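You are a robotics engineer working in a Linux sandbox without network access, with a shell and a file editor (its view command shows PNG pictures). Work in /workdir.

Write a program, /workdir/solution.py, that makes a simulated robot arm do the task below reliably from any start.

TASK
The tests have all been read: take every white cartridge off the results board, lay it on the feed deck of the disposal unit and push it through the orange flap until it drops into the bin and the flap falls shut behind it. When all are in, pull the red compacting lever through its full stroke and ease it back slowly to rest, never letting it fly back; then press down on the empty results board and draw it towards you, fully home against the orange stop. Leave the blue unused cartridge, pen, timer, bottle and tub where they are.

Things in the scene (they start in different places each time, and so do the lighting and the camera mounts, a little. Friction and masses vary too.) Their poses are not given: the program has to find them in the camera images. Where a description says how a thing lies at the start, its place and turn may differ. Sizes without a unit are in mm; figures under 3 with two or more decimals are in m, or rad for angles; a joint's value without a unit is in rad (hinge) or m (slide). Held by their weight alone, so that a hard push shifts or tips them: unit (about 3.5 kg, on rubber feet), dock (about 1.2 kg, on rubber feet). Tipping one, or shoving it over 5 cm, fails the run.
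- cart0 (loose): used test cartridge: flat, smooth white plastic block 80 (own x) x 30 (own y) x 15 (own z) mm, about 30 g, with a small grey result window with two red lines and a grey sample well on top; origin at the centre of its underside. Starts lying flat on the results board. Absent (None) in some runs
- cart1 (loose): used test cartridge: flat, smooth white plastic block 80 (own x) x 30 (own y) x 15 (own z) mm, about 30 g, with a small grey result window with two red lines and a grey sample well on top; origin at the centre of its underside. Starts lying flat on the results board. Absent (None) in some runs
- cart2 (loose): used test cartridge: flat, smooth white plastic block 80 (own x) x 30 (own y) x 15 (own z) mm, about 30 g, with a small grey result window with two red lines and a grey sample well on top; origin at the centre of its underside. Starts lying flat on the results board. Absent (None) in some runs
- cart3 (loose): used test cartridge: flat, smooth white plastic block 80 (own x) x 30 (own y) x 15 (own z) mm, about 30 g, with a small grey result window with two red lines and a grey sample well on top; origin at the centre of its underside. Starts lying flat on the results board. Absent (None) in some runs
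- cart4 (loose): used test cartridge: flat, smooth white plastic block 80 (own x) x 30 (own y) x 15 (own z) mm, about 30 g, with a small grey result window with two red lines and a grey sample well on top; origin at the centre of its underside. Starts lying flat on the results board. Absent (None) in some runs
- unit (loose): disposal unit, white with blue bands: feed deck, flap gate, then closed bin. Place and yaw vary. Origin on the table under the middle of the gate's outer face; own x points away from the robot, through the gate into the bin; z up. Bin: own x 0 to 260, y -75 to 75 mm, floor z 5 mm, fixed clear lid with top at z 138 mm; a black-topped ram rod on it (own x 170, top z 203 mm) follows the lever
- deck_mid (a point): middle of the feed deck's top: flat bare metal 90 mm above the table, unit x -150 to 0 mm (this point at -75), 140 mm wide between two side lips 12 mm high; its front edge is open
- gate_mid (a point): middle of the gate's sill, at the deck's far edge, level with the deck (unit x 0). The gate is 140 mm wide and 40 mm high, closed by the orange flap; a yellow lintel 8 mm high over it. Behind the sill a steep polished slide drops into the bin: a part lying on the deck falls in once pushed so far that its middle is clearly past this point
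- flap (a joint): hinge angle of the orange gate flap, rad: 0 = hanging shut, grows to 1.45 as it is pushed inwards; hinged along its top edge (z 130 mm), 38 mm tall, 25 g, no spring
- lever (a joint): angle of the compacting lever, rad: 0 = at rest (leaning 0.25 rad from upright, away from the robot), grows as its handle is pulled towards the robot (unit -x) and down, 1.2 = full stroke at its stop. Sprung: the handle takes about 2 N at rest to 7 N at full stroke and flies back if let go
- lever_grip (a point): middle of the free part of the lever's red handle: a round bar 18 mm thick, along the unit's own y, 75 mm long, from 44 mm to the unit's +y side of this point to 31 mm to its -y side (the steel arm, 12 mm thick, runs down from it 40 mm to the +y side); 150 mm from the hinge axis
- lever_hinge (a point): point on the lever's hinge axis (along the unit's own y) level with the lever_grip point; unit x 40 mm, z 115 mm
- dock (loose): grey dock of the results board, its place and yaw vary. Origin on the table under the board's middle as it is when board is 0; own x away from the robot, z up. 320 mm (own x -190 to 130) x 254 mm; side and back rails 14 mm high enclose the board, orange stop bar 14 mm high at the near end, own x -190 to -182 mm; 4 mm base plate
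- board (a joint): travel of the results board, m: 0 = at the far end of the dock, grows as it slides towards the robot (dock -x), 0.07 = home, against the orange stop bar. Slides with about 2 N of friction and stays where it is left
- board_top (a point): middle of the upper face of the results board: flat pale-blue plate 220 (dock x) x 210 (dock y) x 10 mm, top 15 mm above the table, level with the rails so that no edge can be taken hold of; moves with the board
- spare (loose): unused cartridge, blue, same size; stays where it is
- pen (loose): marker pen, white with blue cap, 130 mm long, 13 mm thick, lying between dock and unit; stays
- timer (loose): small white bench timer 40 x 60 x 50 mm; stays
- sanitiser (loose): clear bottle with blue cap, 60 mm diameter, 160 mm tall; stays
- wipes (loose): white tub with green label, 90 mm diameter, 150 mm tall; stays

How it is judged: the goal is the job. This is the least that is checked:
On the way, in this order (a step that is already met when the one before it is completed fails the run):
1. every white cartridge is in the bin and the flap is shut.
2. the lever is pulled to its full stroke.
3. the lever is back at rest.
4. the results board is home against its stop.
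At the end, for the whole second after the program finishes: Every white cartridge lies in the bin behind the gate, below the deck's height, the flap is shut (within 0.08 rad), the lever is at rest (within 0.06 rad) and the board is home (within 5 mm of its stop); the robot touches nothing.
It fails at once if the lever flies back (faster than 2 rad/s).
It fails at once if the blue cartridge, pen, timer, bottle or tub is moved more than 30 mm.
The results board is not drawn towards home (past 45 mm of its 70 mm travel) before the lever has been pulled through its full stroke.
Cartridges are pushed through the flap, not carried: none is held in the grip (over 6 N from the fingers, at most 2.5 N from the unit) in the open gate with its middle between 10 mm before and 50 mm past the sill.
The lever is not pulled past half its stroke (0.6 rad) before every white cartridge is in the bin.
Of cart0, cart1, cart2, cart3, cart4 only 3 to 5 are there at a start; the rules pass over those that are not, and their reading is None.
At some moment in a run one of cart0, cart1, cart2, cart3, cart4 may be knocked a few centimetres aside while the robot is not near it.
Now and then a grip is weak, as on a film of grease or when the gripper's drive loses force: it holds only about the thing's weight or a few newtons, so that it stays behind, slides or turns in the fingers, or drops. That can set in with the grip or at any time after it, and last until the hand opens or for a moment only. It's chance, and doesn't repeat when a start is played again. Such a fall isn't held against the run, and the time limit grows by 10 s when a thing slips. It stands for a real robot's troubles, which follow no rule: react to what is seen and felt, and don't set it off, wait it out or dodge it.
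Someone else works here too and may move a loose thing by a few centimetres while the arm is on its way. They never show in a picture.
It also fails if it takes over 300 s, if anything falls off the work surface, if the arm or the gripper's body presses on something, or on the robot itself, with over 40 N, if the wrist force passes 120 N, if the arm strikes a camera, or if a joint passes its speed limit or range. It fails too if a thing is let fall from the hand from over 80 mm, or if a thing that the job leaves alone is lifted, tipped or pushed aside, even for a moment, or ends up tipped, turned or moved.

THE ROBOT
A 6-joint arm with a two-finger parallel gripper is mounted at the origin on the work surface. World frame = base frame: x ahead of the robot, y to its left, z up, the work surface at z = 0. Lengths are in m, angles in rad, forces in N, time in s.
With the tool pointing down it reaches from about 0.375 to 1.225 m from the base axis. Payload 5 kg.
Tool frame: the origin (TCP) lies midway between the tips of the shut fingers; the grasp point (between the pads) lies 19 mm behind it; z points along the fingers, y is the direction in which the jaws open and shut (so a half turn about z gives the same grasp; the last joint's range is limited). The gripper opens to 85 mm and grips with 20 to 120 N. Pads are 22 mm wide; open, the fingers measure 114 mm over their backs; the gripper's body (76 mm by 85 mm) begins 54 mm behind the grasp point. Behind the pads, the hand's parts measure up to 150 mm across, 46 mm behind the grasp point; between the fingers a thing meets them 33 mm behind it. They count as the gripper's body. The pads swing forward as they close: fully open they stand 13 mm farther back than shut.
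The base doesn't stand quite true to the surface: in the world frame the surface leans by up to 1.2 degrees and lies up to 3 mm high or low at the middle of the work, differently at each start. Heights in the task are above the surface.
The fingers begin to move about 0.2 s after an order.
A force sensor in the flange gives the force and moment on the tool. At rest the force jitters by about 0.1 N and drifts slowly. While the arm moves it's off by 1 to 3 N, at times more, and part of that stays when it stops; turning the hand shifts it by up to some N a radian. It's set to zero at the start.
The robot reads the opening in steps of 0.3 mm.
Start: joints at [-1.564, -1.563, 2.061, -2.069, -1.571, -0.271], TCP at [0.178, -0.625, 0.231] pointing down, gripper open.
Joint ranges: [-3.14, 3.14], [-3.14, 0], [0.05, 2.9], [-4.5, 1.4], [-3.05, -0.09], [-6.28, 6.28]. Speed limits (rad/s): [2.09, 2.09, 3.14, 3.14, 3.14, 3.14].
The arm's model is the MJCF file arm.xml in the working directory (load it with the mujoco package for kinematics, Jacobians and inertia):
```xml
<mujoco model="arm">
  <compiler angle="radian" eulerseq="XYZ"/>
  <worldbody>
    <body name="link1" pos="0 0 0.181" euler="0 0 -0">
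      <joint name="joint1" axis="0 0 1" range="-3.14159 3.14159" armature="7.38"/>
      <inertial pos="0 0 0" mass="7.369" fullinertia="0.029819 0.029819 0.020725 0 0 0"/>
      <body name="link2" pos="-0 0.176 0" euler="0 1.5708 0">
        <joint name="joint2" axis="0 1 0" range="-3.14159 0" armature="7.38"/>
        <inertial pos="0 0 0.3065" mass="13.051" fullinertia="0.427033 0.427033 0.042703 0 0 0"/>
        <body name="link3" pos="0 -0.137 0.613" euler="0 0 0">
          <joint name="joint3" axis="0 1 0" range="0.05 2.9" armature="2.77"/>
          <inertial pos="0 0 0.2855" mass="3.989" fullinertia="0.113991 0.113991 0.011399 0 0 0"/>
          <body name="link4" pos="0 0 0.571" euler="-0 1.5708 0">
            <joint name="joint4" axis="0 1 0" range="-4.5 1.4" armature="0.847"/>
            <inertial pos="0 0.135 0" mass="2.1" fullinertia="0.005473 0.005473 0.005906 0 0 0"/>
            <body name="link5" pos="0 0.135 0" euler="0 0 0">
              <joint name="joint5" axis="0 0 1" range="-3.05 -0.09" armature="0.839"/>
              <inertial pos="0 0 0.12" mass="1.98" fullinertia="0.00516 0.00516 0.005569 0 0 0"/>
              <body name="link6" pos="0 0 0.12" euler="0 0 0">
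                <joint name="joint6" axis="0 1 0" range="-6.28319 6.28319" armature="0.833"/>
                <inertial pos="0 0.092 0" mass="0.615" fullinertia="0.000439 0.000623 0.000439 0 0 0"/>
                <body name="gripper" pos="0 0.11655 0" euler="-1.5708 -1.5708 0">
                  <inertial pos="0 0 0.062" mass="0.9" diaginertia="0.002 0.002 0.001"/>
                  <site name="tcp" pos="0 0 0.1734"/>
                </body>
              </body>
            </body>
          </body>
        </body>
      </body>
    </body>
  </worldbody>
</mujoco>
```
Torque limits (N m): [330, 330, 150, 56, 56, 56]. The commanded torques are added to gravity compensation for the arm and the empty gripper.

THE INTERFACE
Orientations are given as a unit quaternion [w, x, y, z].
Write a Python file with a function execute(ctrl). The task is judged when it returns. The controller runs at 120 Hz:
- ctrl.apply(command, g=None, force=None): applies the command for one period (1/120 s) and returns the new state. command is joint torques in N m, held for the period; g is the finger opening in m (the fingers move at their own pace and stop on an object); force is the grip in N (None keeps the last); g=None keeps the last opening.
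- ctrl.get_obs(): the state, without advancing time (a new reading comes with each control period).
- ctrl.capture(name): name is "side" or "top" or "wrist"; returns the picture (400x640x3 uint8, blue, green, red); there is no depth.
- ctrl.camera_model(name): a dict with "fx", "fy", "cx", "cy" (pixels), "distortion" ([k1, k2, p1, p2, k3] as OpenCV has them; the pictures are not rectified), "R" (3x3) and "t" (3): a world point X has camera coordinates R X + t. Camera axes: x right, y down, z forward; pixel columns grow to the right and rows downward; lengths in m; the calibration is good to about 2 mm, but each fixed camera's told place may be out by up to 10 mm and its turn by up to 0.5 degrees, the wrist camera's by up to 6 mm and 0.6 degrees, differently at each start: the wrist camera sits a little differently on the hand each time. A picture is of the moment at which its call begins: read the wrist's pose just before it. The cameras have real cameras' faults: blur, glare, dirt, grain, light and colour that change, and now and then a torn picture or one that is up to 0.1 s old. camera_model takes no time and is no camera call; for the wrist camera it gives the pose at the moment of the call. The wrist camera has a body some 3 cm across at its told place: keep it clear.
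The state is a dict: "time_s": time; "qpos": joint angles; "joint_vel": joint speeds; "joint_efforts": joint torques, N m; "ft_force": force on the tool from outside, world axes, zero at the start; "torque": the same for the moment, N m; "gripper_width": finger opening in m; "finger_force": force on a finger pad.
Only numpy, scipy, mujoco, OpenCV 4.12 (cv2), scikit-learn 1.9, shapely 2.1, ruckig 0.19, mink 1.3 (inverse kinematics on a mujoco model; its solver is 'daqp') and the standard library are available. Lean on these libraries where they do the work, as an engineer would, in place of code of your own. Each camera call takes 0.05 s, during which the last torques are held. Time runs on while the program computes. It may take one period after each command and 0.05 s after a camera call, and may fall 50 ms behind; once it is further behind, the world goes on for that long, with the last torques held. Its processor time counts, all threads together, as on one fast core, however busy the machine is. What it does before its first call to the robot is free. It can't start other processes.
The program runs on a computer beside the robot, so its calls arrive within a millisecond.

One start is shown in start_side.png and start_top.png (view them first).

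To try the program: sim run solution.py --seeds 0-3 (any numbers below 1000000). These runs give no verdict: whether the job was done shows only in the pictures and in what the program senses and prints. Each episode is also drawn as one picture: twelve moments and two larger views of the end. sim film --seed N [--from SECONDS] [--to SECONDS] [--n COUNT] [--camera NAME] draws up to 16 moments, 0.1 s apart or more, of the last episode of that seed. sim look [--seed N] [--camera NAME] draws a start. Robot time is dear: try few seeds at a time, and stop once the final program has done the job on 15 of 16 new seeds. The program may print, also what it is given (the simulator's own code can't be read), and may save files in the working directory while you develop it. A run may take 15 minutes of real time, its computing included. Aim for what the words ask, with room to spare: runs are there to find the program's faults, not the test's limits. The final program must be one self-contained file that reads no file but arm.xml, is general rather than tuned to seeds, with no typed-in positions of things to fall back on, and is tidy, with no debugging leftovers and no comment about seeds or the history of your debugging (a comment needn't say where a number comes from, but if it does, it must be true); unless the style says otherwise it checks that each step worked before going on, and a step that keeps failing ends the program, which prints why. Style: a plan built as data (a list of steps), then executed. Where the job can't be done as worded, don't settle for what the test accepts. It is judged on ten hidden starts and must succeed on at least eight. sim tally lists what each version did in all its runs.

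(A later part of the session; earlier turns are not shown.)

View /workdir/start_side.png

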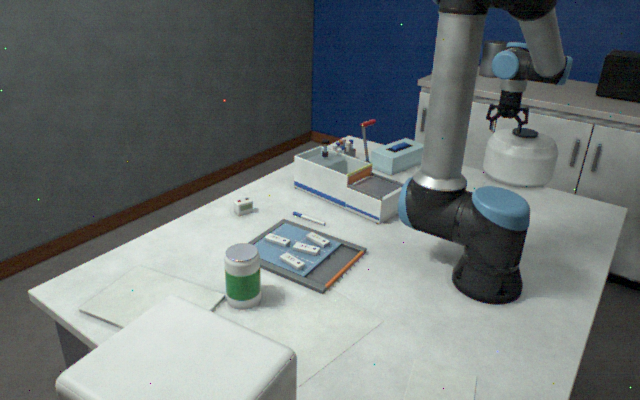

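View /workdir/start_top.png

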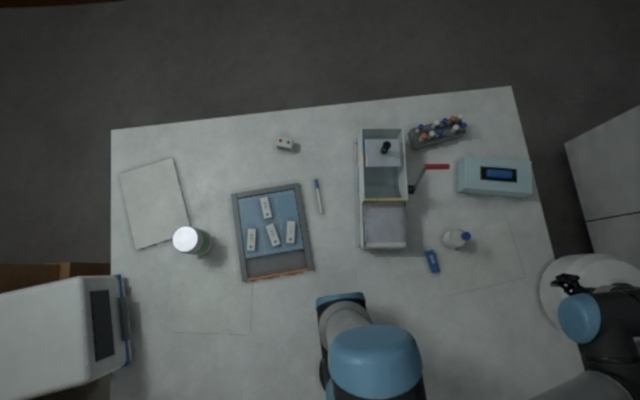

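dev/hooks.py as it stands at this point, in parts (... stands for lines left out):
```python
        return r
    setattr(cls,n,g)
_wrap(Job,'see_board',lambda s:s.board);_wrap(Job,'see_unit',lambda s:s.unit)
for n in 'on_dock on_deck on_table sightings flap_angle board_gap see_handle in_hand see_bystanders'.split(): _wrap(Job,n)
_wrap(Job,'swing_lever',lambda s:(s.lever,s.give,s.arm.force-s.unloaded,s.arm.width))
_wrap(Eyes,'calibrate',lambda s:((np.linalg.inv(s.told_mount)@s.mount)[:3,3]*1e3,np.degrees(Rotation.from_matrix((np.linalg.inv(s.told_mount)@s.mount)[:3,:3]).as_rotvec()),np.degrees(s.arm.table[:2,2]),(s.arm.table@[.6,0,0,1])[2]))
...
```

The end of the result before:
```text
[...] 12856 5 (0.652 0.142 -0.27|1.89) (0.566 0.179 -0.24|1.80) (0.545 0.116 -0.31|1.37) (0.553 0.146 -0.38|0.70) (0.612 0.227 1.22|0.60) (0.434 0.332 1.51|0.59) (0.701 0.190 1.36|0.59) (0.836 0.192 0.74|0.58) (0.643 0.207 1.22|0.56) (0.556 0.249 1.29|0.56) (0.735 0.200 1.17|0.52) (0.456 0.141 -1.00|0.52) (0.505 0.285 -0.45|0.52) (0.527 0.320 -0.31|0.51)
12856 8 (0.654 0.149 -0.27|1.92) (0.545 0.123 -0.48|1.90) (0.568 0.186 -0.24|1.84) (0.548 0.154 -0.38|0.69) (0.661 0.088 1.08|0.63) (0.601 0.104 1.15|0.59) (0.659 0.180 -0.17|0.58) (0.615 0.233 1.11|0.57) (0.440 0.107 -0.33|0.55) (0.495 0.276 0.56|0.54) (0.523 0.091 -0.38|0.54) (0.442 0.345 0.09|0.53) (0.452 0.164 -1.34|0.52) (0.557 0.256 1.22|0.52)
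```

```bash
cd /workdir; cat > dev/t2.py <<'E'
from off import *
o=[]
for i,p in ((8,Place(.600,.131,-.18)),(8,Place(.576,.064,-.42)),(8,Place(.505,.155,-.09)),(9,Place(.600,.131,-.18)),(9,Place(.576,.064,-.42))):
    v=shot(1,i).plan_view('print',p,.03,30,.002); print(print_score(v).max(),outline_score(v).max())
    v=shot(1,i).plan_view('print',p,.03,120,.002); s=print_score(v); print('  big',s[90:99,90:99].max())
    o.append(shot(1,i).plan_view('img',p,.03,150,.0004)[:,50:250])
cv2.imwrite('m.png',np.clip(np.hstack(o)*2.,0,255))
E
python dev/t2.py
```

View /workdir/m.png

```text
0.60868824 0.99999964
  big 0.60868824
0.5249883 0.99999666
  big 0.5249881
0.94011927 0.9999968
  big 0.9401191
0.53807026 0.99999636
  big 0.53807014
0.7023788 0.99937505
  big 0.7023791
[ WARN:0@0.676] global loadsave.cpp:1063 imwrite_ Unsupported depth image for selected encoder is fallbacked to CV_8U.
```

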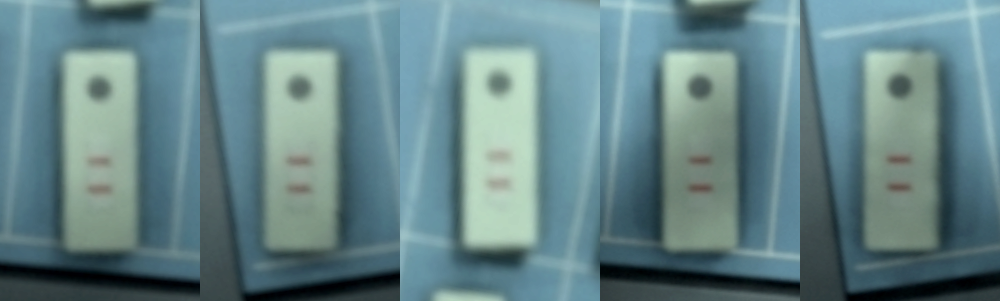

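```bash
cd /workdir; cat > dev/e3.py <<'E'
from ed import *
sub('''    pattern = cv2.GaussianBlur(-np.float32(well + lines), (0, 0), 0.9)
    scores = [cv2.matchTemplate(view, p,''','''    pattern = cv2.GaussianBlur(np.float32(well + lines), (0, 0), 0.9)
    dark = cv2.morphologyEx(view, cv2.MORPH_BLACKHAT, np.ones((1, 9)))
    scores = [cv2.matchTemplate(dark, p,''')
sub('''

THRESH = 0.5
''','''

''')
sub('score > THRESH','score > 0.87')
sub('''LINTEL = Mark("yellow", 0.004, 0.0, 0.138, 0.010, 0.150)''','''LINTEL = Mark("yellow", 0.003, 0.0, 0.138, 0.008, 0.150)''')
sub('''LANES = (0.030, -0.030, 0.0) ''','''LANES = (0.025, -0.025, 0.0) ''')
sub('''BOARD_TRAVEL = 0.070
''','''BOARD_TRAVEL, BASE_PLATE_Z = 0.070, 0.004
TUB_RADIUS, TUB_HEIGHT, TUB_LABEL_Z = 0.045, 0.150, 0.035
''')
sub('''PAD_HALF_WIDTH = 0.011
''','''PAD_HALF_WIDTH = 0.011
GRASP_DEPTH = 0.019     # of the grasp point behind the fingertips
''')
sub('''class Eyes:''','''def table_grid(place, reach, cell=0.003):
    return place.at(*np.mgrid[-reach:reach:cell, -reach:reach:cell])


def find_tub(shot, around):
    """Outline of the tub, if seen: it stands just behind the nearest point of its green label."""
    grid = table_grid(around, 0.4) + TUB_LABEL_Z * UP
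    green = np.uint8((shot.sample("green", grid) > 0.2) & shot.shows(grid))
    green = cv2.morphologyEx(green, cv2.MORPH_OPEN, np.ones((5, 5)))
    if green.sum() < 200:
        return None
    rays = grid[green > 0, :2] - shot.pose[:2, 3]
    direction = rays.mean(0) / np.linalg.norm(rays.mean(0))
    middle = shot.pose[:2, 3] + direction * ((rays @ direction).min() + TUB_RADIUS)
    return shapely.Point(middle).buffer(TUB_RADIUS + 0.003)


def find_pen(shot, around, area):
    """Outline of the pen, if seen: a blue cap within `area` and the bright ridge leading off it."""
    grid = table_grid(around, 0.4) + 0.01 * UP
    blue = cv2.blur(shot.sample("blue", grid), (3, 3))
    blue *= shapely.contains_xy(area, grid[..., 0], grid[..., 1]) & shot.shows(grid)
    if blue.max() < 0.35:
        return None
    cap = grid[np.unravel_index(blue.argmax(), blue.shape)]

    def ridge(place):
        left, middle, right = shot.sample(
            "light", place.at(*np.mgrid[0.03:0.10:0.005, -0.009:0.010:0.009], 0.01)).T
        return np.median(2 * middle - left - right)

    pen = max((Place(*cap[:2], yaw) for yaw in np.arange(-np.pi, np.pi, 0.03)), key=ridge)
    return pen.box(-0.025, 0.125, -0.009, 0.009)


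class Eyes:''')
sub('''        self.channels = {"light": r, "print": g, "blue": b - r, "orange": np.minimum(r - g, 2 * (g - b)),
''','''        self.channels = {"light": r, "print": g, "blue": b - r, "green": g - np.maximum(r, b),
                         "orange": np.minimum(r - g, 2 * (g - b)),
''')
sub('''    def sample(self''','''    def shows(self, points):
        """Which points lie in the part of a wrist picture that the hand does not cover."""
        pixels = self.pixels(points)
        return np.all((pixels > 0) & (pixels < CLEAR_OF_HAND), -1)

    def sample(self''')
between('''        """Whether it lies wholly''','''        corners = self.place.at(np.array([-1''','')
sub('''        pixels = shot.pixels(corners)
        return bool(np.all((pixels > 0) & (pixels < CLEAR_OF_HAND)))
''','''        return shot.shows(corners).all()
''')
sub('''        self.views = []  ''','''        self.board = None   # where the board lay during the views
        self.views = []  ''')
sub('''    def add_view(self, shot, points, normals):
''','''    def add_view(self, shot, mark, board):
        self.board = board
        points, normals = outline(shot, mark, board, 0.005)
''')
sub('def calibrate(self, board):','def calibrate(self):')
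sub('transform(board.at(0, 0), np','transform(self.board.at(0, 0), np')
sub('normals, board.shifted(*v[11:])','normals, self.board.shifted(*v[11:])')
between('def hand_parts',None,'''def hand_parts(place, opening, tilt):
    """Outlines of the hand's parts and their heights above the tips; tilt leans it camera-wards."""
    half, c, s = opening / 2, np.cos(tilt), np.sin(tilt)
    boxes = [(-0.011, 0.011, half, half + 0.010, 0.0),              # pads
             (-0.011, 0.011, -half - 0.010, -half, 0.0),
             (-0.014, 0.014, -half - 0.016, half + 0.016, 0.018),   # fingers
             (-0.020, 0.020, -half - 0.035, half + 0.035, 0.038),
             (-0.020, 0.020, -0.070, 0.070, 0.060),                 # knuckles
             (-0.038, 0.038, -0.043, 0.043, 0.070),                 # body
             (0.058, 0.098, -0.046, -0.006, 0.118)]                 # camera
    return [(place.box(x0 * c + z * s, x1 * c + z * s, y0, y1),
             z * c - (x1 - PAD_HALF_WIDTH) * s) for x0, x1, y0, y1, z in boxes]


def clearance(place, opening, tip_z, obstacles, tilt=0.0):
    """Least distance from the hand to obstacles, given as (outline, height of the top)."""
    return min((part.distance(shape) for part, z in hand_parts(place, opening, tilt)
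                for shape, top in obstacles if top > tip_z + z), default=1.0)


def best_grasp(cartridge, obstacles):
    """The grasp across a cartridge that has room for the hand and is nearest its middle."""
    grasps = []
    ahead = wrap(cartridge.place.yaw, np.pi)
    for yaw, offset, opening in product((ahead, wrap(ahead + np.pi)),
                                        (0.0, 0.012, -0.012, 0.024, -0.024), (0.048, 0.039)):
        place = cartridge.place._replace(yaw=yaw).shifted(offset, 0)
        room = min(clearance(place, opening, cartridge.floor + TIP_GAP, obstacles),
                   (opening - CART_WIDTH) / 2, 0.006)
        merit = room - 0.08 * abs(offset) - 0.0005 * abs(yaw)
        grasps.append(Grasp(place, offset, opening, room > 0.002, merit))
    return max(grasps, key=lambda grasp: (grasp.fits, grasp.merit))


def best_drag(cartridge, obstacles, support, keep_still):
    """The shortest slide into the open for a hemmed-in cartridge: hand's place, tilt, shift."""
    top = cartridge.floor + CART_HEIGHT
    walls = shapely.union_all([shape for shape, z in obstacles if z > cartridge.floor + 0.002])
    for distance, heading in product((0.02, 0.035, 0.05, 0.07, 0.1, 0.13, 0.16),
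                                     np.arange(16) * np.pi / 8):
        keep_still()
        goal = cartridge._replace(place=cartridge.place.shifted(distance * np.cos(heading),
                                                                distance * np.sin(heading)))
        swept = cartridge.footprint().union(goal.footprint()).convex_hull.buffer(-0.004)
        if (swept.intersects(walls) or not support.contains(goal.footprint().buffer(-0.01))
                or best_grasp(goal, obstacles).merit < 0.004):
            continue
        shift = goal.place.at(0, 0) - cartridge.place.at(0, 0)
        for tilt, turn in product((0.0, 0.4), (0, np.pi / 2, -np.pi / 2, np.pi)):
            yaw = wrap(wrap(cartridge.place.yaw, np.pi) + turn)
            start, end = (c.place._replace(yaw=yaw).shifted(-0.006 * tilt, 0)
                          for c in (cartridge, goal))
            if min(clearance(place, 0.0, top, obstacles, tilt) for place in (start, end)) > 0.002:
                return start, tilt, shift
    raise Fault("a cartridge lies where the hand cannot get at it")


# ---------------------------------------------------------------- the actions

class Job:
    """What is known of the scene, and the actions that the plan is made of."""

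    def __init__(self, ctrl):
        self.arm = Arm(ctrl)
        self.eyes = Eyes(self.arm)
        self.board = self.unit = None
        self.bystanders = []    # obstacles that must be left alone
        self.remaining = 0      # cartridges not yet in the bin
        self.grasp = None       # while a cartridge is in the hand
        self.lost_at = None     # where the hand was when one slipped from it
        self.laid = None        # where one lies on the deck, in the unit's frame
        self.lever = None       # the lever's angle while the hand is on it
        self.grip_y = self.unloaded = self.give = None

    # -- looking

    def see_board(self, shot):
        rough = search(shot, [BOARD], self.board, 0.08, 0.3, 0.004, "board")
        self.board, seen = refine(shot, BOARD, rough, (0.016, 0.008, 0.005))
        if max(abs(seen.length - BOARD.length), abs(seen.width - BOARD.width)) > 0.02:
            raise Fault("the board is not seen whole")
        return seen

    def see_unit(self, shot):
        rough = search(shot, [LINTEL], self.unit, 0.07, 0.3, 0.002, "lintel")
        self.unit, seen = refine(shot, LINTEL, rough)
        if abs(seen.width - LINTEL.width) > 0.012:
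            raise Fault("the lintel is not seen whole")

    def view_gate(self, x, until=None):
        """A picture from above the unit's point (x, 0), wherever the unit now stands."""
        for _ in range(3):
            before = self.unit
            over = self.eyes.under(before.shifted(x, 0), CARRY_Z)
            if self.arm.travel(over, before.yaw, until=until):
                return None
            shot = self.eyes.look()
            self.see_unit(shot)
            if np.linalg.norm(before.local(self.unit)) < 0.008:
                return shot
        raise Fault("the unit's place does not settle")

    def view_dock(self):
        for _ in range(3):
            before = self.board
            shot = self.eyes.look_down_on(before.shifted(-0.015, 0), VIEW_Z)
            self.see_board(shot)
            if np.linalg.norm(before.local(self.board)) < 0.015:
                return shot
        raise Fault("the dock's place does not settle")

    def flap_angle(self, shot):
        """From the flap's lower edge, in a picture taken from above the deck."""
        heights = np.arange(DECK_Z - 0.015, FLAP_HINGE_Z - 0.005, 0.001)
        grid = self.unit.at(0, np.linspace(-0.06, 0.06, 25)[:, None], heights)
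        orange = np.median(shot.sample("orange", grid), 0)
        if orange.max() < 0.12:
            return np.inf
        edge = heights[np.argmax(orange > (orange.max() + orange[0]) / 2)]
        slope = -self.unit.local(shot.pose[:3, 3])[0] / (shot.pose[2, 3] - edge)
        return (edge - FLAP_HINGE_Z + FLAP_HEIGHT) * slope / FLAP_HEIGHT

    def board_gap(self, shot):
        """The way the board has still to go."""
        board, seen = refine(shot, BOARD, self.board)
        x = np.arange(-0.2, -0.1, 0.0005)
        grid = board.at(x, np.linspace(-0.08, 0.08, 33)[:, None], STOP.z)
        orange = np.median(shot.sample("orange", grid), 0)
        if orange.max() < 0.1:
            raise Fault("the orange stop is not to be seen")
        stop = np.average(x, weights=(orange - orange.max() / 2).clip(0))
        return -seen.length / 2 - stop - STOP.length / 2

    def dock_area(self):
        return self.board.box(-0.190, 0.135, -0.127, 0.127)

    def unit_area(self):
        return self.unit.box(-DECK_LENGTH, 0.260, -0.076, 0.076)

    def surfaces(self):
        """Where a cartridge can lie, by height."""
        gap = self.board.box(-0.180, -0.115, -0.107, 0.107)
        out_of_reach = shapely.Point(0, 0).buffer(0.35)
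        return {BOARD.z: self.dock_area() - gap,
                BASE_PLATE_Z: gap,
                DECK_Z: self.unit.box(-DECK_LENGTH, 0, -0.076, 0.076),
                0.0: self.dock_area().buffer(0.5) - self.dock_area() - self.unit_area() - out_of_reach}

    def sightings(self, shot, around, reach, floors):
        surfaces = self.surfaces()
        return distinct(cartridge for floor in floors for cartridge in
                        find_cartridges(shot, around, reach, floor, surfaces[floor]))

    def on_dock(self):
        return self.sightings(self.view_dock(), self.board, 0.2, (BOARD.z, BASE_PLATE_Z))

    def on_deck(self, shot):
        return self.sightings(shot, self.unit.shifted(-DECK_LENGTH / 2, 0), 0.09, (DECK_Z,))

    def find_remaining(self):
        """The cartridges on the dock and, if some are missing, those that lie round about."""
        found = self.on_dock()
        self.remaining = max(self.remaining, len(found))
        spots = [self.unit.shifted(-0.06, 0.12), self.unit.shifted(-0.13, 0.0),
                 self.board.shifted(0.05, -0.13), self.board.shifted(-0.12, 0.08)]
        if self.lost_at is not None:
            spots.sort(key=lambda spot: np.linalg.norm(spot.local(self.lost_at)))
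        for spot in spots:
            if len(found) < self.remaining:
                shot = self.eyes.look_down_on(spot, VIEW_Z)
                found = distinct(found + self.sightings(shot, spot, 0.2, self.surfaces()))
        return found

    def obstacles(self, cartridges, target):
        unit = self.unit
        return self.bystanders + [
            (self.unit_area(), DECK_Z),
            (unit.box(-DECK_LENGTH, 0, DECK_HALF_WIDTH, 0.076), LIP_Z),
            (unit.box(-DECK_LENGTH, 0, -0.076, -DECK_HALF_WIDTH), LIP_Z),
            (unit.box(0, 0.260, -0.076, 0.076), LINTEL.z),
            (unit.box(0.025, 0.090, -0.180, -0.090), 0.270),     # lever
            (self.surfaces()[BOARD.z], BOARD.z)
        ] + [(c.footprint(), c.floor + CART_HEIGHT) for c in cartridges if c is not target]

    # -- touching

    def lower(self, position):
        if self.arm.move(position + 0.025 * UP, speed=0.12, until=self.arm.feels(UP, 8)) or \\
                self.arm.move(position, speed=0.04, until=self.arm.feels(UP, 6)):
            raise Fault("the fingers landed on something")

    def touch(self, place, z, tilt=0.0):
        """Sets the shut fingertips down on a surface that should be at the height z."""
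        arm = self.arm
        arm.set_fingers(0.0, 40)
        arm.travel(place.at(0, 0, CARRY_Z), place.yaw)
        if tilt:
            arm.move(place.at(0, 0, CARRY_Z), hand(place.yaw, -tilt, place.yaw))
        arm.settle_fingers()
        self.lower(place.at(0, 0, z + 0.009))
        arm.wait(0.2)
        if not arm.move(place.at(0, 0, z - 0.010), speed=0.008, until=arm.feels(UP, 3.5)):
            raise Fault("no surface was felt")

    def slide(self, shift, press):
        """Draws the fingertips along, pressing on what they have just touched."""
        arm = self.arm
        (start, rotation), unloaded, sink = arm.pose(), arm.force[2] - 3.5, 0.0

        def path(s):
            nonlocal sink
            sink = np.clip(sink + 0.0005 * DT * (press + unloaded - arm.force[2]), -0.005, 0.005)
            return start + s * shift - sink * UP, rotation

        length = np.linalg.norm(shift)
        arm.follow(lambda s: path(0), 2.0, 20.0)
        arm.follow(path, 0.025 / length, 0.2 / length)
        arm.rise(start[2] + 0.01, speed=0.04)
        arm.rise(CARRY_Z)

    # -- setting up

    def find_things(self):
        shot = self.eyes.look("top")
        in_reach = Place(0.7, 0.0, 0.0)
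        self.board = search(shot, [BOARD, STOP], in_reach, 0.5, 1.0, 0.005, "dock")
        self.unit = search(shot, [LINTEL, HANDLE], in_reach, 0.5, 1.0, 0.005, "unit")
        self.arm.rise(CLEAR_Z)
        self.arm.travel(self.board.at(0, 0, CLEAR_Z), self.board.yaw + 1.0)

    def calibrate_camera(self):
        """Seeing the board with the hand turned several ways reveals the camera's mount."""
        self.eyes.views.clear()
        for x, y, turn, z in ((0.05, 0.04, 1.6, 0.29), (0.0, -0.02, 1.2, VIEW_Z),
                              (0.0, 0.03, -1.6, VIEW_Z), (0.0, 0.0, 0.0, VIEW_Z)):
            shot = self.eyes.look_down_on(self.board.shifted(x, y, turn), z)
            seen = self.see_board(shot)
            self.eyes.add_view(shot, seen, self.board)
        if self.eyes.calibrate() > 0.0015:
            raise Fault("the views of the board disagree")

    def measure_height(self, place, z):
        self.touch(place, z)
        self.eyes.touches.append((self.arm.forward(self.arm.obs["qpos"])[:3, 3], z))
        self.arm.rise(CARRY_Z)
        self.eyes.calibrate()

    def count_and_feel_board(self):
        cartridges = self.on_dock()
        self.remaining = len(cartridges)
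        if not 3 <= self.remaining <= 5:
            raise Fault(f"{self.remaining} cartridges are seen where there should be 3 to 5")
        taken = shapely.union_all([c.footprint() for c in cartridges])
        spots = [self.board.shifted(*xy) for xy in product(np.linspace(-0.08, 0.08, 9),
                                                           np.linspace(-0.055, 0.055, 9))]
        self.measure_height(max(spots, key=lambda s: taken.distance(shapely.Point(s[:2]))), BOARD.z)

    def see_bystanders(self):
        shot = self.eyes.look_down_on(self.board, CLEAR_Z)
        both = self.dock_area().union(self.unit_area())
        between = both.convex_hull.buffer(0.05) - both.buffer(0.012)
        seen = [(find_tub(shot, self.board), TUB_HEIGHT), (find_pen(shot, self.board, between), 0.02)]
        self.bystanders = [(shape, top) for shape, top in seen if shape]

    def feel_deck(self):
        self.view_gate(0.0)
        self.measure_height(self.unit.shifted(-DECK_LENGTH / 2, 0), DECK_Z)

    # -- cartridges

    def slipped(self):
        return self.arm.width < CART_WIDTH - 0.007

    def check_grip(self):
        if self.slipped():
            self.grasp, self.lost_at = None, self.arm.pose()[0]
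            raise Fault("the cartridge slipped from the fingers")

    def approach(self):
        """Chooses a cartridge and looks at it again from close by. Returns it and its obstacles."""
        cartridges = self.find_remaining()
        if not cartridges:
            raise Fault("no cartridge is to be seen")

        def urgency(cartridge):
            self.arm.keep_still()
            grasp = best_grasp(cartridge, self.obstacles(cartridges, cartridge))
            return cartridge.floor != BOARD.z, grasp.merit

        target = max(cartridges, key=urgency)
        for _ in range(3):
            before = target.place._replace(yaw=wrap(target.place.yaw, np.pi))
            shot = self.eyes.look_down_on(before.shifted(0.025, 0),
                                          0.10 if target.floor == BOARD.z else CARRY_Z)
            near = self.sightings(shot, before, 0.1, {target.floor, BOARD.z})
            if not near:
                raise Fault("the cartridge is no longer where it was")
            cartridges = distinct(near + [c._replace(score=0) for c in cartridges
                                          if c is not target])
            target = min(near, key=lambda c: np.linalg.norm(before.local(c.place)))
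            if np.linalg.norm(before.local(target.place)) < 0.008:
                return target, self.obstacles(cartridges, target)
        raise Fault("the cartridge's place does not settle")

    def drag(self, cartridge, obstacles):
        start, tilt, shift = best_drag(cartridge, obstacles, self.surfaces()[cartridge.floor],
                                       self.arm.keep_still)
        self.arm.rise(CARRY_Z)
        self.touch(start, cartridge.floor + CART_HEIGHT + PAD_HALF_WIDTH * np.sin(tilt), tilt)
        self.slide(shift, 4.0)

    def pick(self):
        arm = self.arm
        if self.grasp:
            return
        arm.set_fingers(0.048)
        target, obstacles = self.approach()
        grasp = best_grasp(target, obstacles)
        if not grasp.fits:
            self.drag(target, obstacles)
            raise Fault("the cartridge was hemmed in and had to be slid aside")
        arm.set_fingers(grasp.opening)
        arm.travel(grasp.place.at(0, 0, arm.pose()[0][2]), grasp.place.yaw)
        self.lower(grasp.place.at(0, 0, target.floor + TIP_GAP))
        arm.set_fingers(0.0, 40)
        arm.settle_fingers()
        if abs(arm.width - CART_WIDTH) > 0.005:
            arm.set_fingers(grasp.opening)
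            arm.settle_fingers()
            raise Fault("the fingers did not close on the cartridge")
        self.grasp = grasp
        arm.rise(CARRY_Z, speed=0.25, until=self.slipped)
        self.check_grip()

    def lay(self, lane):
        arm = self.arm
        self.view_gate(0.0, until=self.slipped)
        self.check_grip()
        self.laid = Place(-0.060, lane, 0.0)
        spot = self.unit.shifted(self.laid.x + self.grasp.offset, lane)
        arm.travel(spot.at(0, 0, DECK_Z + 0.035), spot.yaw, speed=0.15, until=self.slipped)
        self.check_grip()
        landed = arm.feels(UP, 10)
        arm.move(spot.at(0, 0, DECK_Z + TIP_GAP), speed=0.04,
                 until=lambda: landed() or self.slipped())
        self.check_grip()
        arm.set_fingers(0.044)
        arm.settle_fingers()
        self.grasp = None
        arm.rise(DECK_Z + 0.04)

    def push(self):
        arm = self.arm
        shot = self.view_gate(DECK_VIEW_X)
        for end in (-0.026, -0.022, -0.018):
            unit, seen = self.unit, self.on_deck(shot)
            if seen:
                place = seen[0].place
                self.laid = Place(*unit.local(place), wrap(place.yaw - unit.yaw, np.pi))
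            if abs(self.laid.yaw) > 0.3 or abs(self.laid.y) > 0.042:
                raise Fault("the cartridge does not lie square before the gate")
            x, y = self.laid.at(-CART_LENGTH / 2, 0)[:2] - [PAD_HALF_WIDTH + 0.010, 0]
            arm.set_fingers(0.008)
            arm.travel(unit.at(x, y, DECK_Z + 0.03), unit.yaw)
            self.lower(unit.at(x, y, DECK_Z + TIP_GAP))
            back = unit.at(-1, 0) - unit.at(0, 0)
            arm.move(unit.at(end, y, DECK_Z + TIP_GAP), speed=0.07, until=arm.feels(back, 8))
            arm.move(arm.pose()[0] + 0.02 * back + 0.02 * UP)
            shot = self.view_gate(DECK_VIEW_X)
            if self.gate_is_clear(shot):
                self.remaining -= 1
                return
        raise Fault("the cartridge did not drop clear of the flap")

    def gate_is_clear(self, shot):
        return self.flap_angle(shot) < 0.15 and not self.on_deck(shot)

    def confirm_binned(self):
        self.remaining = max(self.remaining, len(self.on_dock()))
        if self.remaining:
            raise Fault("a cartridge is still outside the bin")
        if not self.gate_is_clear(self.view_gate(DECK_VIEW_X)):
            raise Fault("the deck is not clear or the flap is not shut")

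    # -- lever

    def see_handle(self):
        """Offset of the handle from its place at rest, in the unit's frame."""
        self.arm.rise(LEVER_VIEW_Z)
        over = self.unit.shifted(HANDLE.x, HANDLE.y - 0.02, -np.pi / 2)
        shot = self.eyes.look_down_on(over, LEVER_VIEW_Z)
        rough = search(shot, [HANDLE], self.unit, 0.06, 0.0, 0.002, "handle")
        handle = refine(shot, HANDLE, rough)[0].at(HANDLE.x, HANDLE.y)
        return self.unit.local(handle) - [HANDLE.x, HANDLE.y]

    def hand_on_lever(self, angle):
        """The jaws lie across the handle and lean with it, so one finger is always behind it."""
        rotation = hand(self.unit.yaw - np.pi / 2, angle / 2, self.unit.yaw)
        lean = LEVER_LEAN - angle
        handle = self.unit.at(HINGE_X + LEVER_RADIUS * np.sin(lean), self.grip_y,
                              HINGE_Z + LEVER_RADIUS * np.cos(lean))
        return handle + rotation @ (self.give + GRASP_DEPTH * UP), rotation

    def swing_lever(self, end, rate, resistance=None):
        """Leads the handle along its arc, yielding to loads along the fingers and along the bar.

        Returns True if it ended because the force against the motion grew by `resistance`.
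        """
        arm, start = self.arm, self.lever

        def path(s):
            self.lever = start + s * (end - start)
            position, rotation = self.hand_on_lever(self.lever)
            load = (arm.force - self.unloaded) @ rotation * [1, 0, 1]
            self.give = (self.give + 0.0006 * DT * (load - load.clip(-1, 1))).clip(-0.007, 0.007)
            return position, rotation

        until = None
        if resistance:
            arm.wait(0.2)
            against = self.hand_on_lever(start)[0] - self.hand_on_lever(end)[0]
            until = arm.feels(against / np.linalg.norm(against), resistance)
        span = max(abs(end - start), 1e-3)
        return arm.follow(path, rate / span, 1.5 / span, until)

    def grip_lever(self):
        arm = self.arm
        self.view_gate(0.0)
        arm.set_fingers(0.055)
        offset = self.see_handle()
        if np.abs(offset).max() > 0.007:
            raise Fault("the handle is not where the gate says it should be")
        self.grip_y, self.give = HANDLE.y + offset[1] - 0.008, np.zeros(3)
        angle = max(0.0, 0.01 - offset[0] / LEVER_RADIUS)
        position, rotation = self.hand_on_lever(angle)
        arm.move(position + 0.05 * UP, rotation)
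        self.lower(position)
        arm.wait(0.3)
        self.unloaded, self.lever = arm.force, angle
        arm.set_fingers(0.0, 25)
        arm.settle_fingers()
        if abs(arm.width - HANDLE.length) > 0.005:
            raise Fault("the fingers did not close on the handle")

    def pull_lever(self):
        self.swing_lever(LEVER_STROKE - 0.08, 0.4)
        if not self.swing_lever(LEVER_STROKE + 0.12, 0.06, resistance=8):
            raise Fault("the lever's stop was not felt")
        if self.lever < LEVER_STROKE - 0.03:
            raise Fault("the lever stuck short of its full stroke")
        self.arm.wait(0.3)

    def ease_lever(self):
        self.let_go_of_lever()
        if abs(self.see_handle()[0]) > 0.007:
            raise Fault("the lever is not at rest")
        self.withdraw()

    def let_go_of_lever(self):
        self.swing_lever(min(self.lever, 0.06), 0.35)
        self.swing_lever(0.0, 0.06)
        self.arm.set_fingers(0.055)
        self.arm.settle_fingers()
        self.lever = None

    # -- board

    def draw_board(self):
        gap = self.measure_gap()
        for press in (8.0, 11.0, 14.0):
            board = self.board
            self.touch(board.shifted(0.02, 0), BOARD.z)
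            self.slide(board.at(-gap - 0.003, 0) - board.at(0, 0), press)
            self.board = board.shifted(-gap, 0)
            gap = self.measure_gap()
            if gap < 0.002:
                return
        raise Fault(f"the board is still {gap * 1000:.0f} mm from its stop")

    def measure_gap(self):
        self.view_dock()
        shot = self.eyes.look_down_on(self.board.shifted(-0.09, 0), 0.28)
        self.see_board(shot)
        return self.board_gap(shot)

    def withdraw(self):
        """Brings the hand to where any step can start from."""
        arm = self.arm
        if self.lever is not None:
            self.let_go_of_lever()
        arm.rise(CARRY_Z, speed=0.15)
        if self.unit and np.linalg.norm(self.unit.local(arm.pose()[0]) - HANDLE[1:3]) < 0.12:
            arm.rise(LEVER_VIEW_Z)
            arm.travel(self.unit.at(-DECK_LENGTH / 2, 0.05, LEVER_VIEW_Z), self.unit.yaw)


# ---------------------------------------------------------------- the plan

class Step(NamedTuple):
    title: str
    action: Callable
    args: tuple = ()
    back: int = 0       # after a failure, resume this many steps earlier
    tries: int = 3


SURVEY = [
    Step("find the dock and the unit", Job.find_things),
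    Step("calibrate the wrist camera", Job.calibrate_camera),
    Step("count the cartridges and feel the board", Job.count_and_feel_board),
    Step("feel the deck", Job.feel_deck),
    Step("note the tub and the pen", Job.see_bystanders),
]


def build_plan(cartridges):
    plan = []
    for n in range(1, cartridges + 1):
        plan += [
            Step(f"pick cartridge {n}", Job.pick, tries=6),
            Step(f"lay cartridge {n} on the deck", Job.lay, (LANES[n % len(LANES)],), back=1, tries=4),
            Step(f"push cartridge {n} through the flap", Job.push, back=2),
        ]
    return plan + [
        Step("confirm that all are in the bin", Job.confirm_binned, back=3),
        Step("grip the lever", Job.grip_lever),
        Step("pull the lever to its stop", Job.pull_lever, back=1),
        Step("ease the lever back to rest", Job.ease_lever, back=2),
        Step("draw the board home", Job.draw_board),
    ]


def run(job, plan):
    """Works through a plan. Returns False if a step kept failing."""
    failures, index = Counter(), 0
    while index < len(plan):
        step = plan[index]
        try:
            step.action(job, *step.args)
            print(f"done: {step.title}")
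            index += 1
        except Fault as fault:
            failures[index] += 1
            print(f"failed: {step.title}: {fault}")
            job.withdraw()
            if failures[index] == step.tries:
                raise Fault(f"'{step.title}' failed {step.tries} times: {fault}") from fault
            index -= step.back


def execute(ctrl):
    cv2.setNumThreads(1)
    job = Job(ctrl)
    try:
        run(job, SURVEY)
        run(job, build_plan(job.remaining))
        print("the job is done")
    except Fault as fault:
        print(f"giving up: {fault}")
    job.arm.wait(0.3)
''')
sub("    clearance: float\n    merit","    fits: bool\n    merit")
sub('"""Works through a plan. Returns False if a step kept failing."""','"""Works through a plan. Raises Fault if a step keeps failing."""')
sub("from typing import","from itertools import product\nfrom typing import")
sub('''CLEAR_Z = 0.330 ''','''VIEW_Z = 0.200          # fingertip height for looking at the dock
LEVER_VIEW_Z = 0.305    # fingertip height for looking at the handle
DECK_VIEW_X = -0.055    # from over this unit x the camera sees the deck and the flap's face
CLEAR_Z = 0.330 ''')
sub('''HINGE_X, HINGE_Z, LEVER_R''','''FLAP_HINGE_Z, FLAP_HEIGHT = 0.130, 0.038
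HINGE_X, HINGE_Z, LEVER_R''')
sub("on_dock on_deck on_table sightings flap_angle board_gap see_handle in_hand see_bystanders'.split(): _wrap(Job,n)","sightings flap_angle board_gap see_handle'.split(): _wrap(Job,n)\n_wrap(Job,'see_bystanders',lambda s:[(b.centroid.x,b.centroid.y,b.distance(s.dock_area())) for b,_ in s.bystanders])",'dev/hooks.py')
E
python dev/e3.py; python dev/t1.py | cut -c1-200;  time dev/run.sh 2-3; cat data/s2.txt
```

```text
1 (0.572 0.062 -0.42|1.91) (0.515 0.219 -0.41|1.90) (0.500 0.152 -0.08|1.89) (0.596 0.128 -0.19|1.86) (0.667 -0.028 -0.03|1.28) (0.592 -0.013 -0.25|1.15) (0.439 0.029 -0.24|1.00)
2 (0.500 0.154 -0.09|1.92) (0.514 0.221 -0.41|1.91) (0.571 0.064 -0.42|1.87) (0.595 0.130 -0.18|1.83) (0.626 -0.024 0.28|1.20) (0.567 -0.026 0.67|0.88)
3 (0.523 0.224 -0.41|1.92) (0.580 0.067 -0.42|1.90) (0.510 0.157 -0.09|1.88) (0.605 0.133 -0.17|1.80) (0.383 0.232 1.28|1.06)
5 (0.519 0.222 -0.41|1.94) (0.504 0.155 -0.09|1.91) (0.576 0.064 -0.43|1.88) (0.601 0.131 -0.18|1.84) (0.458 -0.044 0.25|1.10)
8 (0.519 0.222 -0.41|1.93) (0.505 0.155 -0.09|1.92) (0.576 0.064 -0.43|1.86) (0.600 0.131 -0.16|1.83) (0.404 -0.050 0.19|1.10) (0.498 -0.035 0.53|0.96)
9 (0.600 0.131 -0.18|1.79) (0.576 0.064 -0.42|1.73)
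13 (0.519 0.222 -0.41|1.94) (0.600 0.131 -0.16|1.86) (0.576 0.065 -0.42|1.83) (0.414 -0.047 0.18|1.08) (0.506 -0.033 0.39|0.99)
14 
18 (0.519 0.222 -0.41|1.91) (0.577 0.064 -0.42|1.91) (0.483 -0.040 0.25|1.11)
19 (0.576 0.064 -0.43|1.88)
23 (0.577 0.065 -0.42|1.92) (0.445 -0.048 0.32|1.09) (0.551 0.377 -0.80|1.06)
24 
28 (0.467 -0.043 0.32|1.05)
29 (0.509 0.227 -0.17|1.27)
30 (0.521 0.226 -0.29|1.01) (0.604 0.207 -0.03|0.92)
0.24490478833516438
deck 7 (0.462 -0.115 0.08|1.62)
deck 11 (0.465 -0.127 0.14|1.78)
deck 16 (0.469 -0.112 0.26|1.44) (0.486 -0.184 0.10|0.97)
deck 21 (0.467 -0.156 0.10|1.87) (0.469 -0.112 0.08|1.54)
deck 26 (0.464 -0.128 0.13|1.77)
table 8 (0.502 0.155 -0.08|1.89) (0.604 0.130 -0.17|1.84) (0.578 0.060 -0.43|1.82) (0.584 -0.115 0.87|1.29) (0.514 0.225 -0.59|1.21) (0.429 -0.059 0.31|1.11)
table 28 (0.580 0.059 1.15|1.37) (0.592 -0.097 0.32|1.23) (0.443 -0.052 0.10|1.15)
26923 5 (0.654 0.116 -0.10|1.93) (0.546 0.176 0.24|1.92) (0.650 0.190 0.18|1.90) (0.606 0.345 -1.22|1.31) (0.412 0.152 -1.51|1.06) (0.404 0.234 -1.46|1.03) (0.698 0.355 -1.59|0.97)
26923 8 (0.658 0.121 -0.10|1.91) (0.654 0.196 0.17|1.84) (0.549 0.182 0.24|1.84) (0.610 0.045 0.04|1.35) (0.607 0.348 -1.04|1.15) (0.410 0.202 -1.50|1.02)
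12856 5 (0.652 0.142 -0.27|1.90) (0.566 0.179 -0.24|1.80) (0.545 0.116 -0.31|1.47) (0.425 0.270 -0.03|1.23) (0.411 0.168 1.23|1.07)
12856 8 (0.654 0.149 -0.27|1.90) (0.545 0.123 -0.48|1.90) (0.568 0.186 -0.24|1.83) (0.631 -0.018 1.53|1.33) (0.522 0.335 -0.72|1.28) (0.565 -0.043 0.38|1.04) (0.531 0.010 0.36|0.92) (0.426 0.216 1.25|
seed 2: ran (142.43 s, 0.1 s of it while the program computed)
  peaks : {'wrist_N': 6.51, 'joint_speed': 0.54}; upsets: ['unit was moved 19 mm at 19.8 s', 'cart4 knocked at 58.8 s']
  printed:
    4.5 done: find the dock and the unit
    12.1 done: calibrate the wrist camera
    18.8 done: count the cartridges and feel the board
    26.3 done: feel the deck
    28.4 done: note the tub and the pen
    35.2 done: pick cartridge 1
    39.8 done: lay cartridge 1 on the deck
    46.2 failed: push cartridge 1 through the flap: the cartridge does not lie square before the gate
    53.7 done: pick cartridge 1
    58.2 done: lay cartridge 1 on the deck
    64.5 done: push cartridge 1 through the flap
    71.6 failed: pick cartridge 2: the cartridge is no longer where it was
    81.9 failed: pick cartridge 2: the cartridge's place does not settle
    92.3 failed: pick cartridge 2: the cartridge's place does not settle
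    99.6 failed: pick cartridge 2: the cartridge is no longer where it was
    108.0 failed: pick cartridge 2: the cartridge is no longer where it was
    121.5 done: pick cartridge 2
    125.8 done: lay cartridge 2 on the deck
    132.1 failed: push cartridge 2 through the flap: the cartridge does not lie square before the gate
    140.8 failed: pick cartridge 2: the cartridge is no longer where it was
    140.8 giving up: 'pick cartridge 2' failed 6 times: the cartridge is no longer where it was
seed 3: ran (107.44 s, 0.05 s of it while the program computed)
  peaks : {'wrist_N': 6.29, 'joint_speed': 0.55}; upsets: ['unit was moved 25 mm at 20.3 s', 'cart4 knocked at 36.8 s']
  printed:
    4.6 done: find the dock and the unit
    12.2 done: calibrate the wrist camera
    19.5 done: count the cartridges and feel the board
    27.3 done: feel the deck
    29.6 done: note the tub and the pen
    36.6 done: pick cartridge 1
    41.5 done: lay cartridge 1 on the deck
    47.9 failed: push cartridge 1 through the flap: the cartridge does not lie square before the gate
    57.8 failed: pick cartridge 1: the cartridge is no longer where it was
    66.2 failed: pick cartridge 1: the cartridge is no longer where it was
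    74.6 failed: pick cartridge 1: the cartridge is no longer where it was
    88.5 failed: pick cartridge 1: the cartridge's place does not settle
    97.7 failed: pick cartridge 1: the cartridge is no longer where it was
    105.8 failed: pick cartridge 1: the cartridge is no longer where it was
    105.8 giving up: 'pick cartridge 1' failed 6 times: the cartridge is no longer where it was
seed 2 drawn, picture: /workdir/pics/film_8_2.png
seed 3 drawn, picture: /workdir/pics/film_8_3.png
2 run
  4.53 #0 PRINT done: find the dock and the unit
  5.86 #1 see_board (blue 0.0000 0.0000 0.0150 0.2236 0.2114) (0.6077 0.1571 -0.3551)
  7.11 #2 see_board (blue 0.0000 0.0000 0.0150 0.2227 0.2120) (0.6042 0.1570 -0.3570)
 10.02 #3 see_board (blue 0.0000 0.0000 0.0150 0.2229 0.2122) (0.6045 0.1693 -0.3569)
 12.07 #4 see_board (blue 0.0000 0.0000 0.0150 0.2233 0.2121) (0.5994 0.1621 -0.3550)
 12.13 #4 calibrate 0.0005 ([-1.6026 -4.4158 -2.4691] [ 0.0414 -0.2518 -0.0395] [ 0.0858 -0.4546] -0.0018)
 12.13 #4 PRINT done: calibrate the wrist camera
 12.97 #5 see_board (blue 0.0000 0.0000 0.0150 0.2238 0.2129) (0.6055 0.1629 -0.3566)
 13.51 #5 sightings (((0.6495 0.1455 -0.2788) 0.0150 1.9271) ((0.5636 0.1832 -0.2409) 0.0150 1.8989) ((0.5407 0.1184 -0.4784) 0.0150 1.8876)) 
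 13.51 #5 >> touch
 18.76 #5 calibrate 0.0005 ([-1.5589 -3.8371 -4.4816] [ 0.0331 -0.2567 -0.0511] [ 0.0635 -0.4878] 0.0005)
 18.76 #5 PRINT done: count the cartridges and feel the board
 20.81 #6 see_unit None (0.5614 -0.1951 0.0918)
 21.59 #7 see_unit None (0.5611 -0.1946 0.0909)
 21.59 #7 >> touch
 26.28 #7 calibrate 0.0004 ([-1.3925 -3.7301 -4.3623] [ 0.0519 -0.2716 -0.0841] [-0.0802 -0.8351] -0.0009)
 26.28 #7 PRINT done: feel the deck
 28.44 #8 PRINT done: note the tub and the pen
 28.44 #8 >> pick
 29.68 #9 see_board (blue 0.0000 0.0000 0.0150 0.2243 0.2131) (0.6055 0.1628 -0.3548)
 30.35 #9 sightings (((0.6499 0.1455 -0.2805) 0.0150 1.9254) ((0.5409 0.1183 -0.4781) 0.0150 1.8860) ((0.5639 0.1831 -0.2406) 0.0150 1.8399)) 
 31.66 #10 sightings (((0.5409 0.1184 -0.4850) 0.0150 1.8826) ((0.5638 0.1833 -0.2394) 0.0150 1.8265) ((0.6303 0.1767 -1.7045) 0.0150 1.0203)) 
 35.20 #10 PRINT done: pick cartridge 1
 35.20 #10 >> lay
 37.12 #11 see_unit None (0.5622 -0.1942 0.0913)
 39.77 #11 PRINT done: lay cartridge 1 on the deck
 39.77 #11 >> push
 40.92 #12 see_unit None (0.5615 -0.1946 0.0896)
 41.05 #12 sightings (((0.5055 -0.2240 0.0757) 0.0900 1.8293)) 
 45.87 #13 see_unit None (0.5614 -0.1951 0.0909)
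 45.88 #13 flap_angle 0.0771 
 45.99 #13 sightings (((0.4766 -0.2527 0.0654) 0.0900 1.0269) ((0.5378 -0.2085 -1.4824) 0.0900 0.9487)) 
 46.16 #13 sightings (((0.4766 -0.2527 0.0654) 0.0900 1.0269) ((0.5378 -0.2085 -1.4824) 0.0900 0.9487)) 
 46.16 #13 PRINT failed: push cartridge 1 through the flap: the cartridge does not lie square before the gate
 46.16 #13 >> pick
 48.19 #14 see_board (blue 0.0000 0.0000 0.0150 0.2240 0.2131) (0.6056 0.1627 -0.3552)
 48.71 #14 sightings (((0.6499 0.1455 -0.2787) 0.0150 1.9193) ((0.5409 0.1183 -0.4769) 0.0150 1.8850) ((0.5254 0.3254 -0.3901) 0.0150 0.9628) ((0.5610 0.2070 -0.3901) 0.0150 0.9318)) 
 50.12 #15 sightings (((0.6506 0.1460 -0.2727) 0.0150 1.8796)) 
 53.67 #15 PRINT done: pick cartridge 1
 53.67 #15 >> lay
 55.58 #16 see_unit None (0.5617 -0.1943 0.0912)
 58.23 #16 PRINT done: lay cartridge 1 on the deck
 58.23 #16 >> push
 59.38 #17 see_unit None (0.5615 -0.1949 0.0919)
 59.52 #17 sightings (((0.5046 -0.2240 0.0841) 0.0900 1.8544) ((0.5096 -0.2505 0.0570) 0.0900 0.8797)) 
 64.36 #18 see_unit None (0.5613 -0.1947 0.0910)
 64.36 #18 flap_angle 0.0699 
 64.47 #18 sightings () 
 64.47 #18 PRINT done: push cartridge 1 through the flap
 64.47 #18 >> pick
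 66.50 #19 see_board (blue 0.0000 0.0000 0.0150 0.2237 0.2128) (0.6054 0.1627 -0.3543)
 67.00 #19 sightings (((0.5155 0.1538 -0.5020) 0.0150 1.8835) ((0.4779 0.2674 -1.9251) 0.0040 1.1839)) 
 70.02 #20 sightings (((0.5143 0.1514 -0.6421) 0.0150 1.3072) ((0.4705 -0.2125 0.2655) 0.0900 1.2206) ((0.4970 -0.1786 0.1259) 0.0900 1.1941) ((0.4445 -0.2886 0.7542) 0.0000 1.1330) ((0.3999 0.1527 1.1731) 0.0150 1.0909)) 
 71.58 #21 sightings () 
 71.58 #21 PRINT failed: pick cartridge 2: the cartridge is no longer where it was
 71.58 #21 >> pick
 73.69 #22 see_board (blue 0.0000 0.0000 0.0150 0.2241 0.2132) (0.6056 0.1630 -0.3543)
 74.36 #22 sightings (((0.5156 0.1542 -0.5016) 0.0150 1.8828)) 
 77.51 #23 sightings (((0.5143 0.1514 -0.6421) 0.0150 1.3217) ((0.4711 -0.2251 0.3353) 0.0900 1.2400) ((0.4980 -0.1704 0.1259) 0.0900 1.2034) ((0.4527 -0.2826 0.1283) 0.0000 1.0052) ((0.4102 0.1773 1.1032) 0.0150 0.9848)) 
 79.12 #24 sightings (((0.5071 -0.1576 0.0910) 0.0900 1.0891)) 
 80.50 #25 sightings (((0.4866 -0.2399 0.0040) 0.0900 1.3141)) 
 81.94 #26 sightings (((0.5160 -0.1850 0.2484) 0.0900 1.1351)) 
 81.94 #26 PRINT failed: pick cartridge 2: the cartridge's place does not settle
 81.94 #26 >> pick
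 84.08 #27 see_board (blue 0.0000 0.0000 0.0150 0.2240 0.2131) (0.6060 0.1626 -0.3552)
 84.79 #27 sightings (((0.5158 0.1538 -0.5055) 0.0150 1.8831)) 
 87.90 #28 sightings (((0.5143 0.1514 -0.6421) 0.0150 1.3139) ((0.4996 -0.1792 0.3353) 0.0900 1.2616) ((0.4740 -0.2225 0.4870) 0.0900 1.2460) ((0.4445 -0.2872 0.9636) 0.0000 1.2253)) 
 89.52 #29 sightings (((0.5061 -0.1604 0.1362) 0.0900 1.5439)) 
 90.94 #30 sightings (((0.4884 -0.2389 0.2617) 0.0900 1.3070)) 
 92.33 #31 sightings (((0.5202 -0.1721 0.2268) 0.0900 0.9452)) 
 92.33 #31 PRINT failed: pick cartridge 2: the cartridge's place does not settle
 92.33 #31 >> pick
 94.52 #32 see_board (blue 0.0000 0.0000 0.0150 0.2239 0.2131) (0.6057 0.1628 -0.3544)
 95.15 #32 sightings (((0.5157 0.1539 -0.5039) 0.0150 1.8761)) 
 98.21 #33 sightings (((0.5143 0.1514 -0.6421) 0.0150 1.3058) ((0.4695 -0.2087 0.2655) 0.0900 1.2441) ((0.4567 -0.1771 0.1957) 0.0900 1.1458) ((0.4296 -0.2967 0.8240) 0.0000 1.0058)) 
 99.61 #34 sightings () 
 99.61 #34 PRINT failed: pick cartridge 2: the cartridge is no longer where it was
 99.61 #34 >> pick
101.62 #35 see_board (blue 0.0000 0.0000 0.0150 0.2240 0.2134) (0.6060 0.1625 -0.3547)
102.33 #35 sightings (((0.5159 0.1537 -0.5025) 0.0150 1.8744)) 
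105.07 #36 sightings (((0.4505 -0.2988 0.2655) 0.0000 1.4237) ((0.5143 0.1514 -0.6421) 0.0150 1.2956) ((0.5007 -0.1688 0.2657) 0.0900 1.1547) ((0.4720 -0.2039 0.1259) 0.0900 1.1280) ((0.5937 0.1544 -1.2704) 0.0150 1.0920)) 
106.71 #37 sightings (((0.5064 -0.1598 0.3004) 0.0900 1.3760)) 
107.97 #38 sightings () 
107.97 #38 PRINT failed: pick cartridge 2: the cartridge is no longer where it was
108.14 #38 >> pick
110.08 #39 see_board (blue 0.0000 0.0000 0.0150 0.2240 0.2129) (0.6050 0.1629 -0.3543)
110.77 #39 sightings (((0.5152 0.1540 -0.5032) 0.0150 1.8617)) 
113.57 #40 sightings (((0.5143 0.1514 -0.6421) 0.0150 1.3096) ((0.5060 -0.1877 0.2651) 0.0900 1.2235) ((0.4463 -0.2797 0.1384) 0.0000 1.1482) ((0.3867 0.1378 1.2262) 0.0000 1.0494) ((0.4795 -0.1680 0.1946) 0.0900 1.0232)) 
115.62 #41 sightings (((0.5145 0.1530 2.6455) 0.0150 1.6090)) 
117.90 #42 sightings (((0.5155 0.1534 -0.4972) 0.0150 1.8232)) 
121.45 #42 PRINT done: pick cartridge 2
121.45 #42 >> lay
123.26 #43 see_unit None (0.5618 -0.1944 0.0924)
125.80 #43 PRINT done: lay cartridge 2 on the deck
125.80 #43 >> push
126.92 #44 see_unit None (0.5614 -0.1949 0.0905)
127.08 #44 sightings (((0.5025 -0.1996 0.0838) 0.0900 1.8543) ((0.4651 -0.2544 0.1551) 0.0900 0.9485)) 
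131.83 #45 see_unit None (0.5613 -0.1946 0.0920)
131.83 #45 flap_angle 0.0773 
131.97 #45 sightings (((0.5410 -0.2203 1.5930) 0.0900 1.0425) ((0.4650 -0.2545 0.1054) 0.0900 0.9900)) 
132.08 #45 sightings (((0.5410 -0.2203 1.5930) 0.0900 1.0425) ((0.4650 -0.2545 0.1054) 0.0900 0.9900)) 
132.08 #45 PRINT failed: push cartridge 2 through the flap: the cartridge does not lie square before the gate
132.25 #45 >> pick
134.28 #46 see_board (blue 0.0000 0.0000 0.0150 0.2244 0.2132) (0.6058 0.1626 -0.3543)
134.93 #46 sightings (((0.4609 0.2205 -1.9251) 0.0040 1.0913)) 
137.86 #47 sightings (((0.4686 -0.2120 0.4062) 0.0900 1.2307) ((0.4390 -0.3021 0.2666) 0.0000 1.1638) ((0.6069 0.1494 -1.3733) 0.0150 1.1557) ((0.4000 0.1665 1.1043) 0.0000 1.1011) ((0.6038 -0.2763 1.5815) 0.0000 1.0722)) 
139.48 #48 sightings (((0.5111 -0.1581 0.0697) 0.0900 1.3443) ((0.5100 -0.2350 0.0826) 0.0900 1.0735)) 
140.83 #49 sightings () 
140.83 #49 PRINT failed: pick cartridge 2: the cartridge is no longer where it was
140.83 #49 PRINT giving up: 'pick cartridge 2' failed 6 times: the cartridge is no longer where it was

real	3m54.683s
user	0m0.420s
sys	0m0.060s
```

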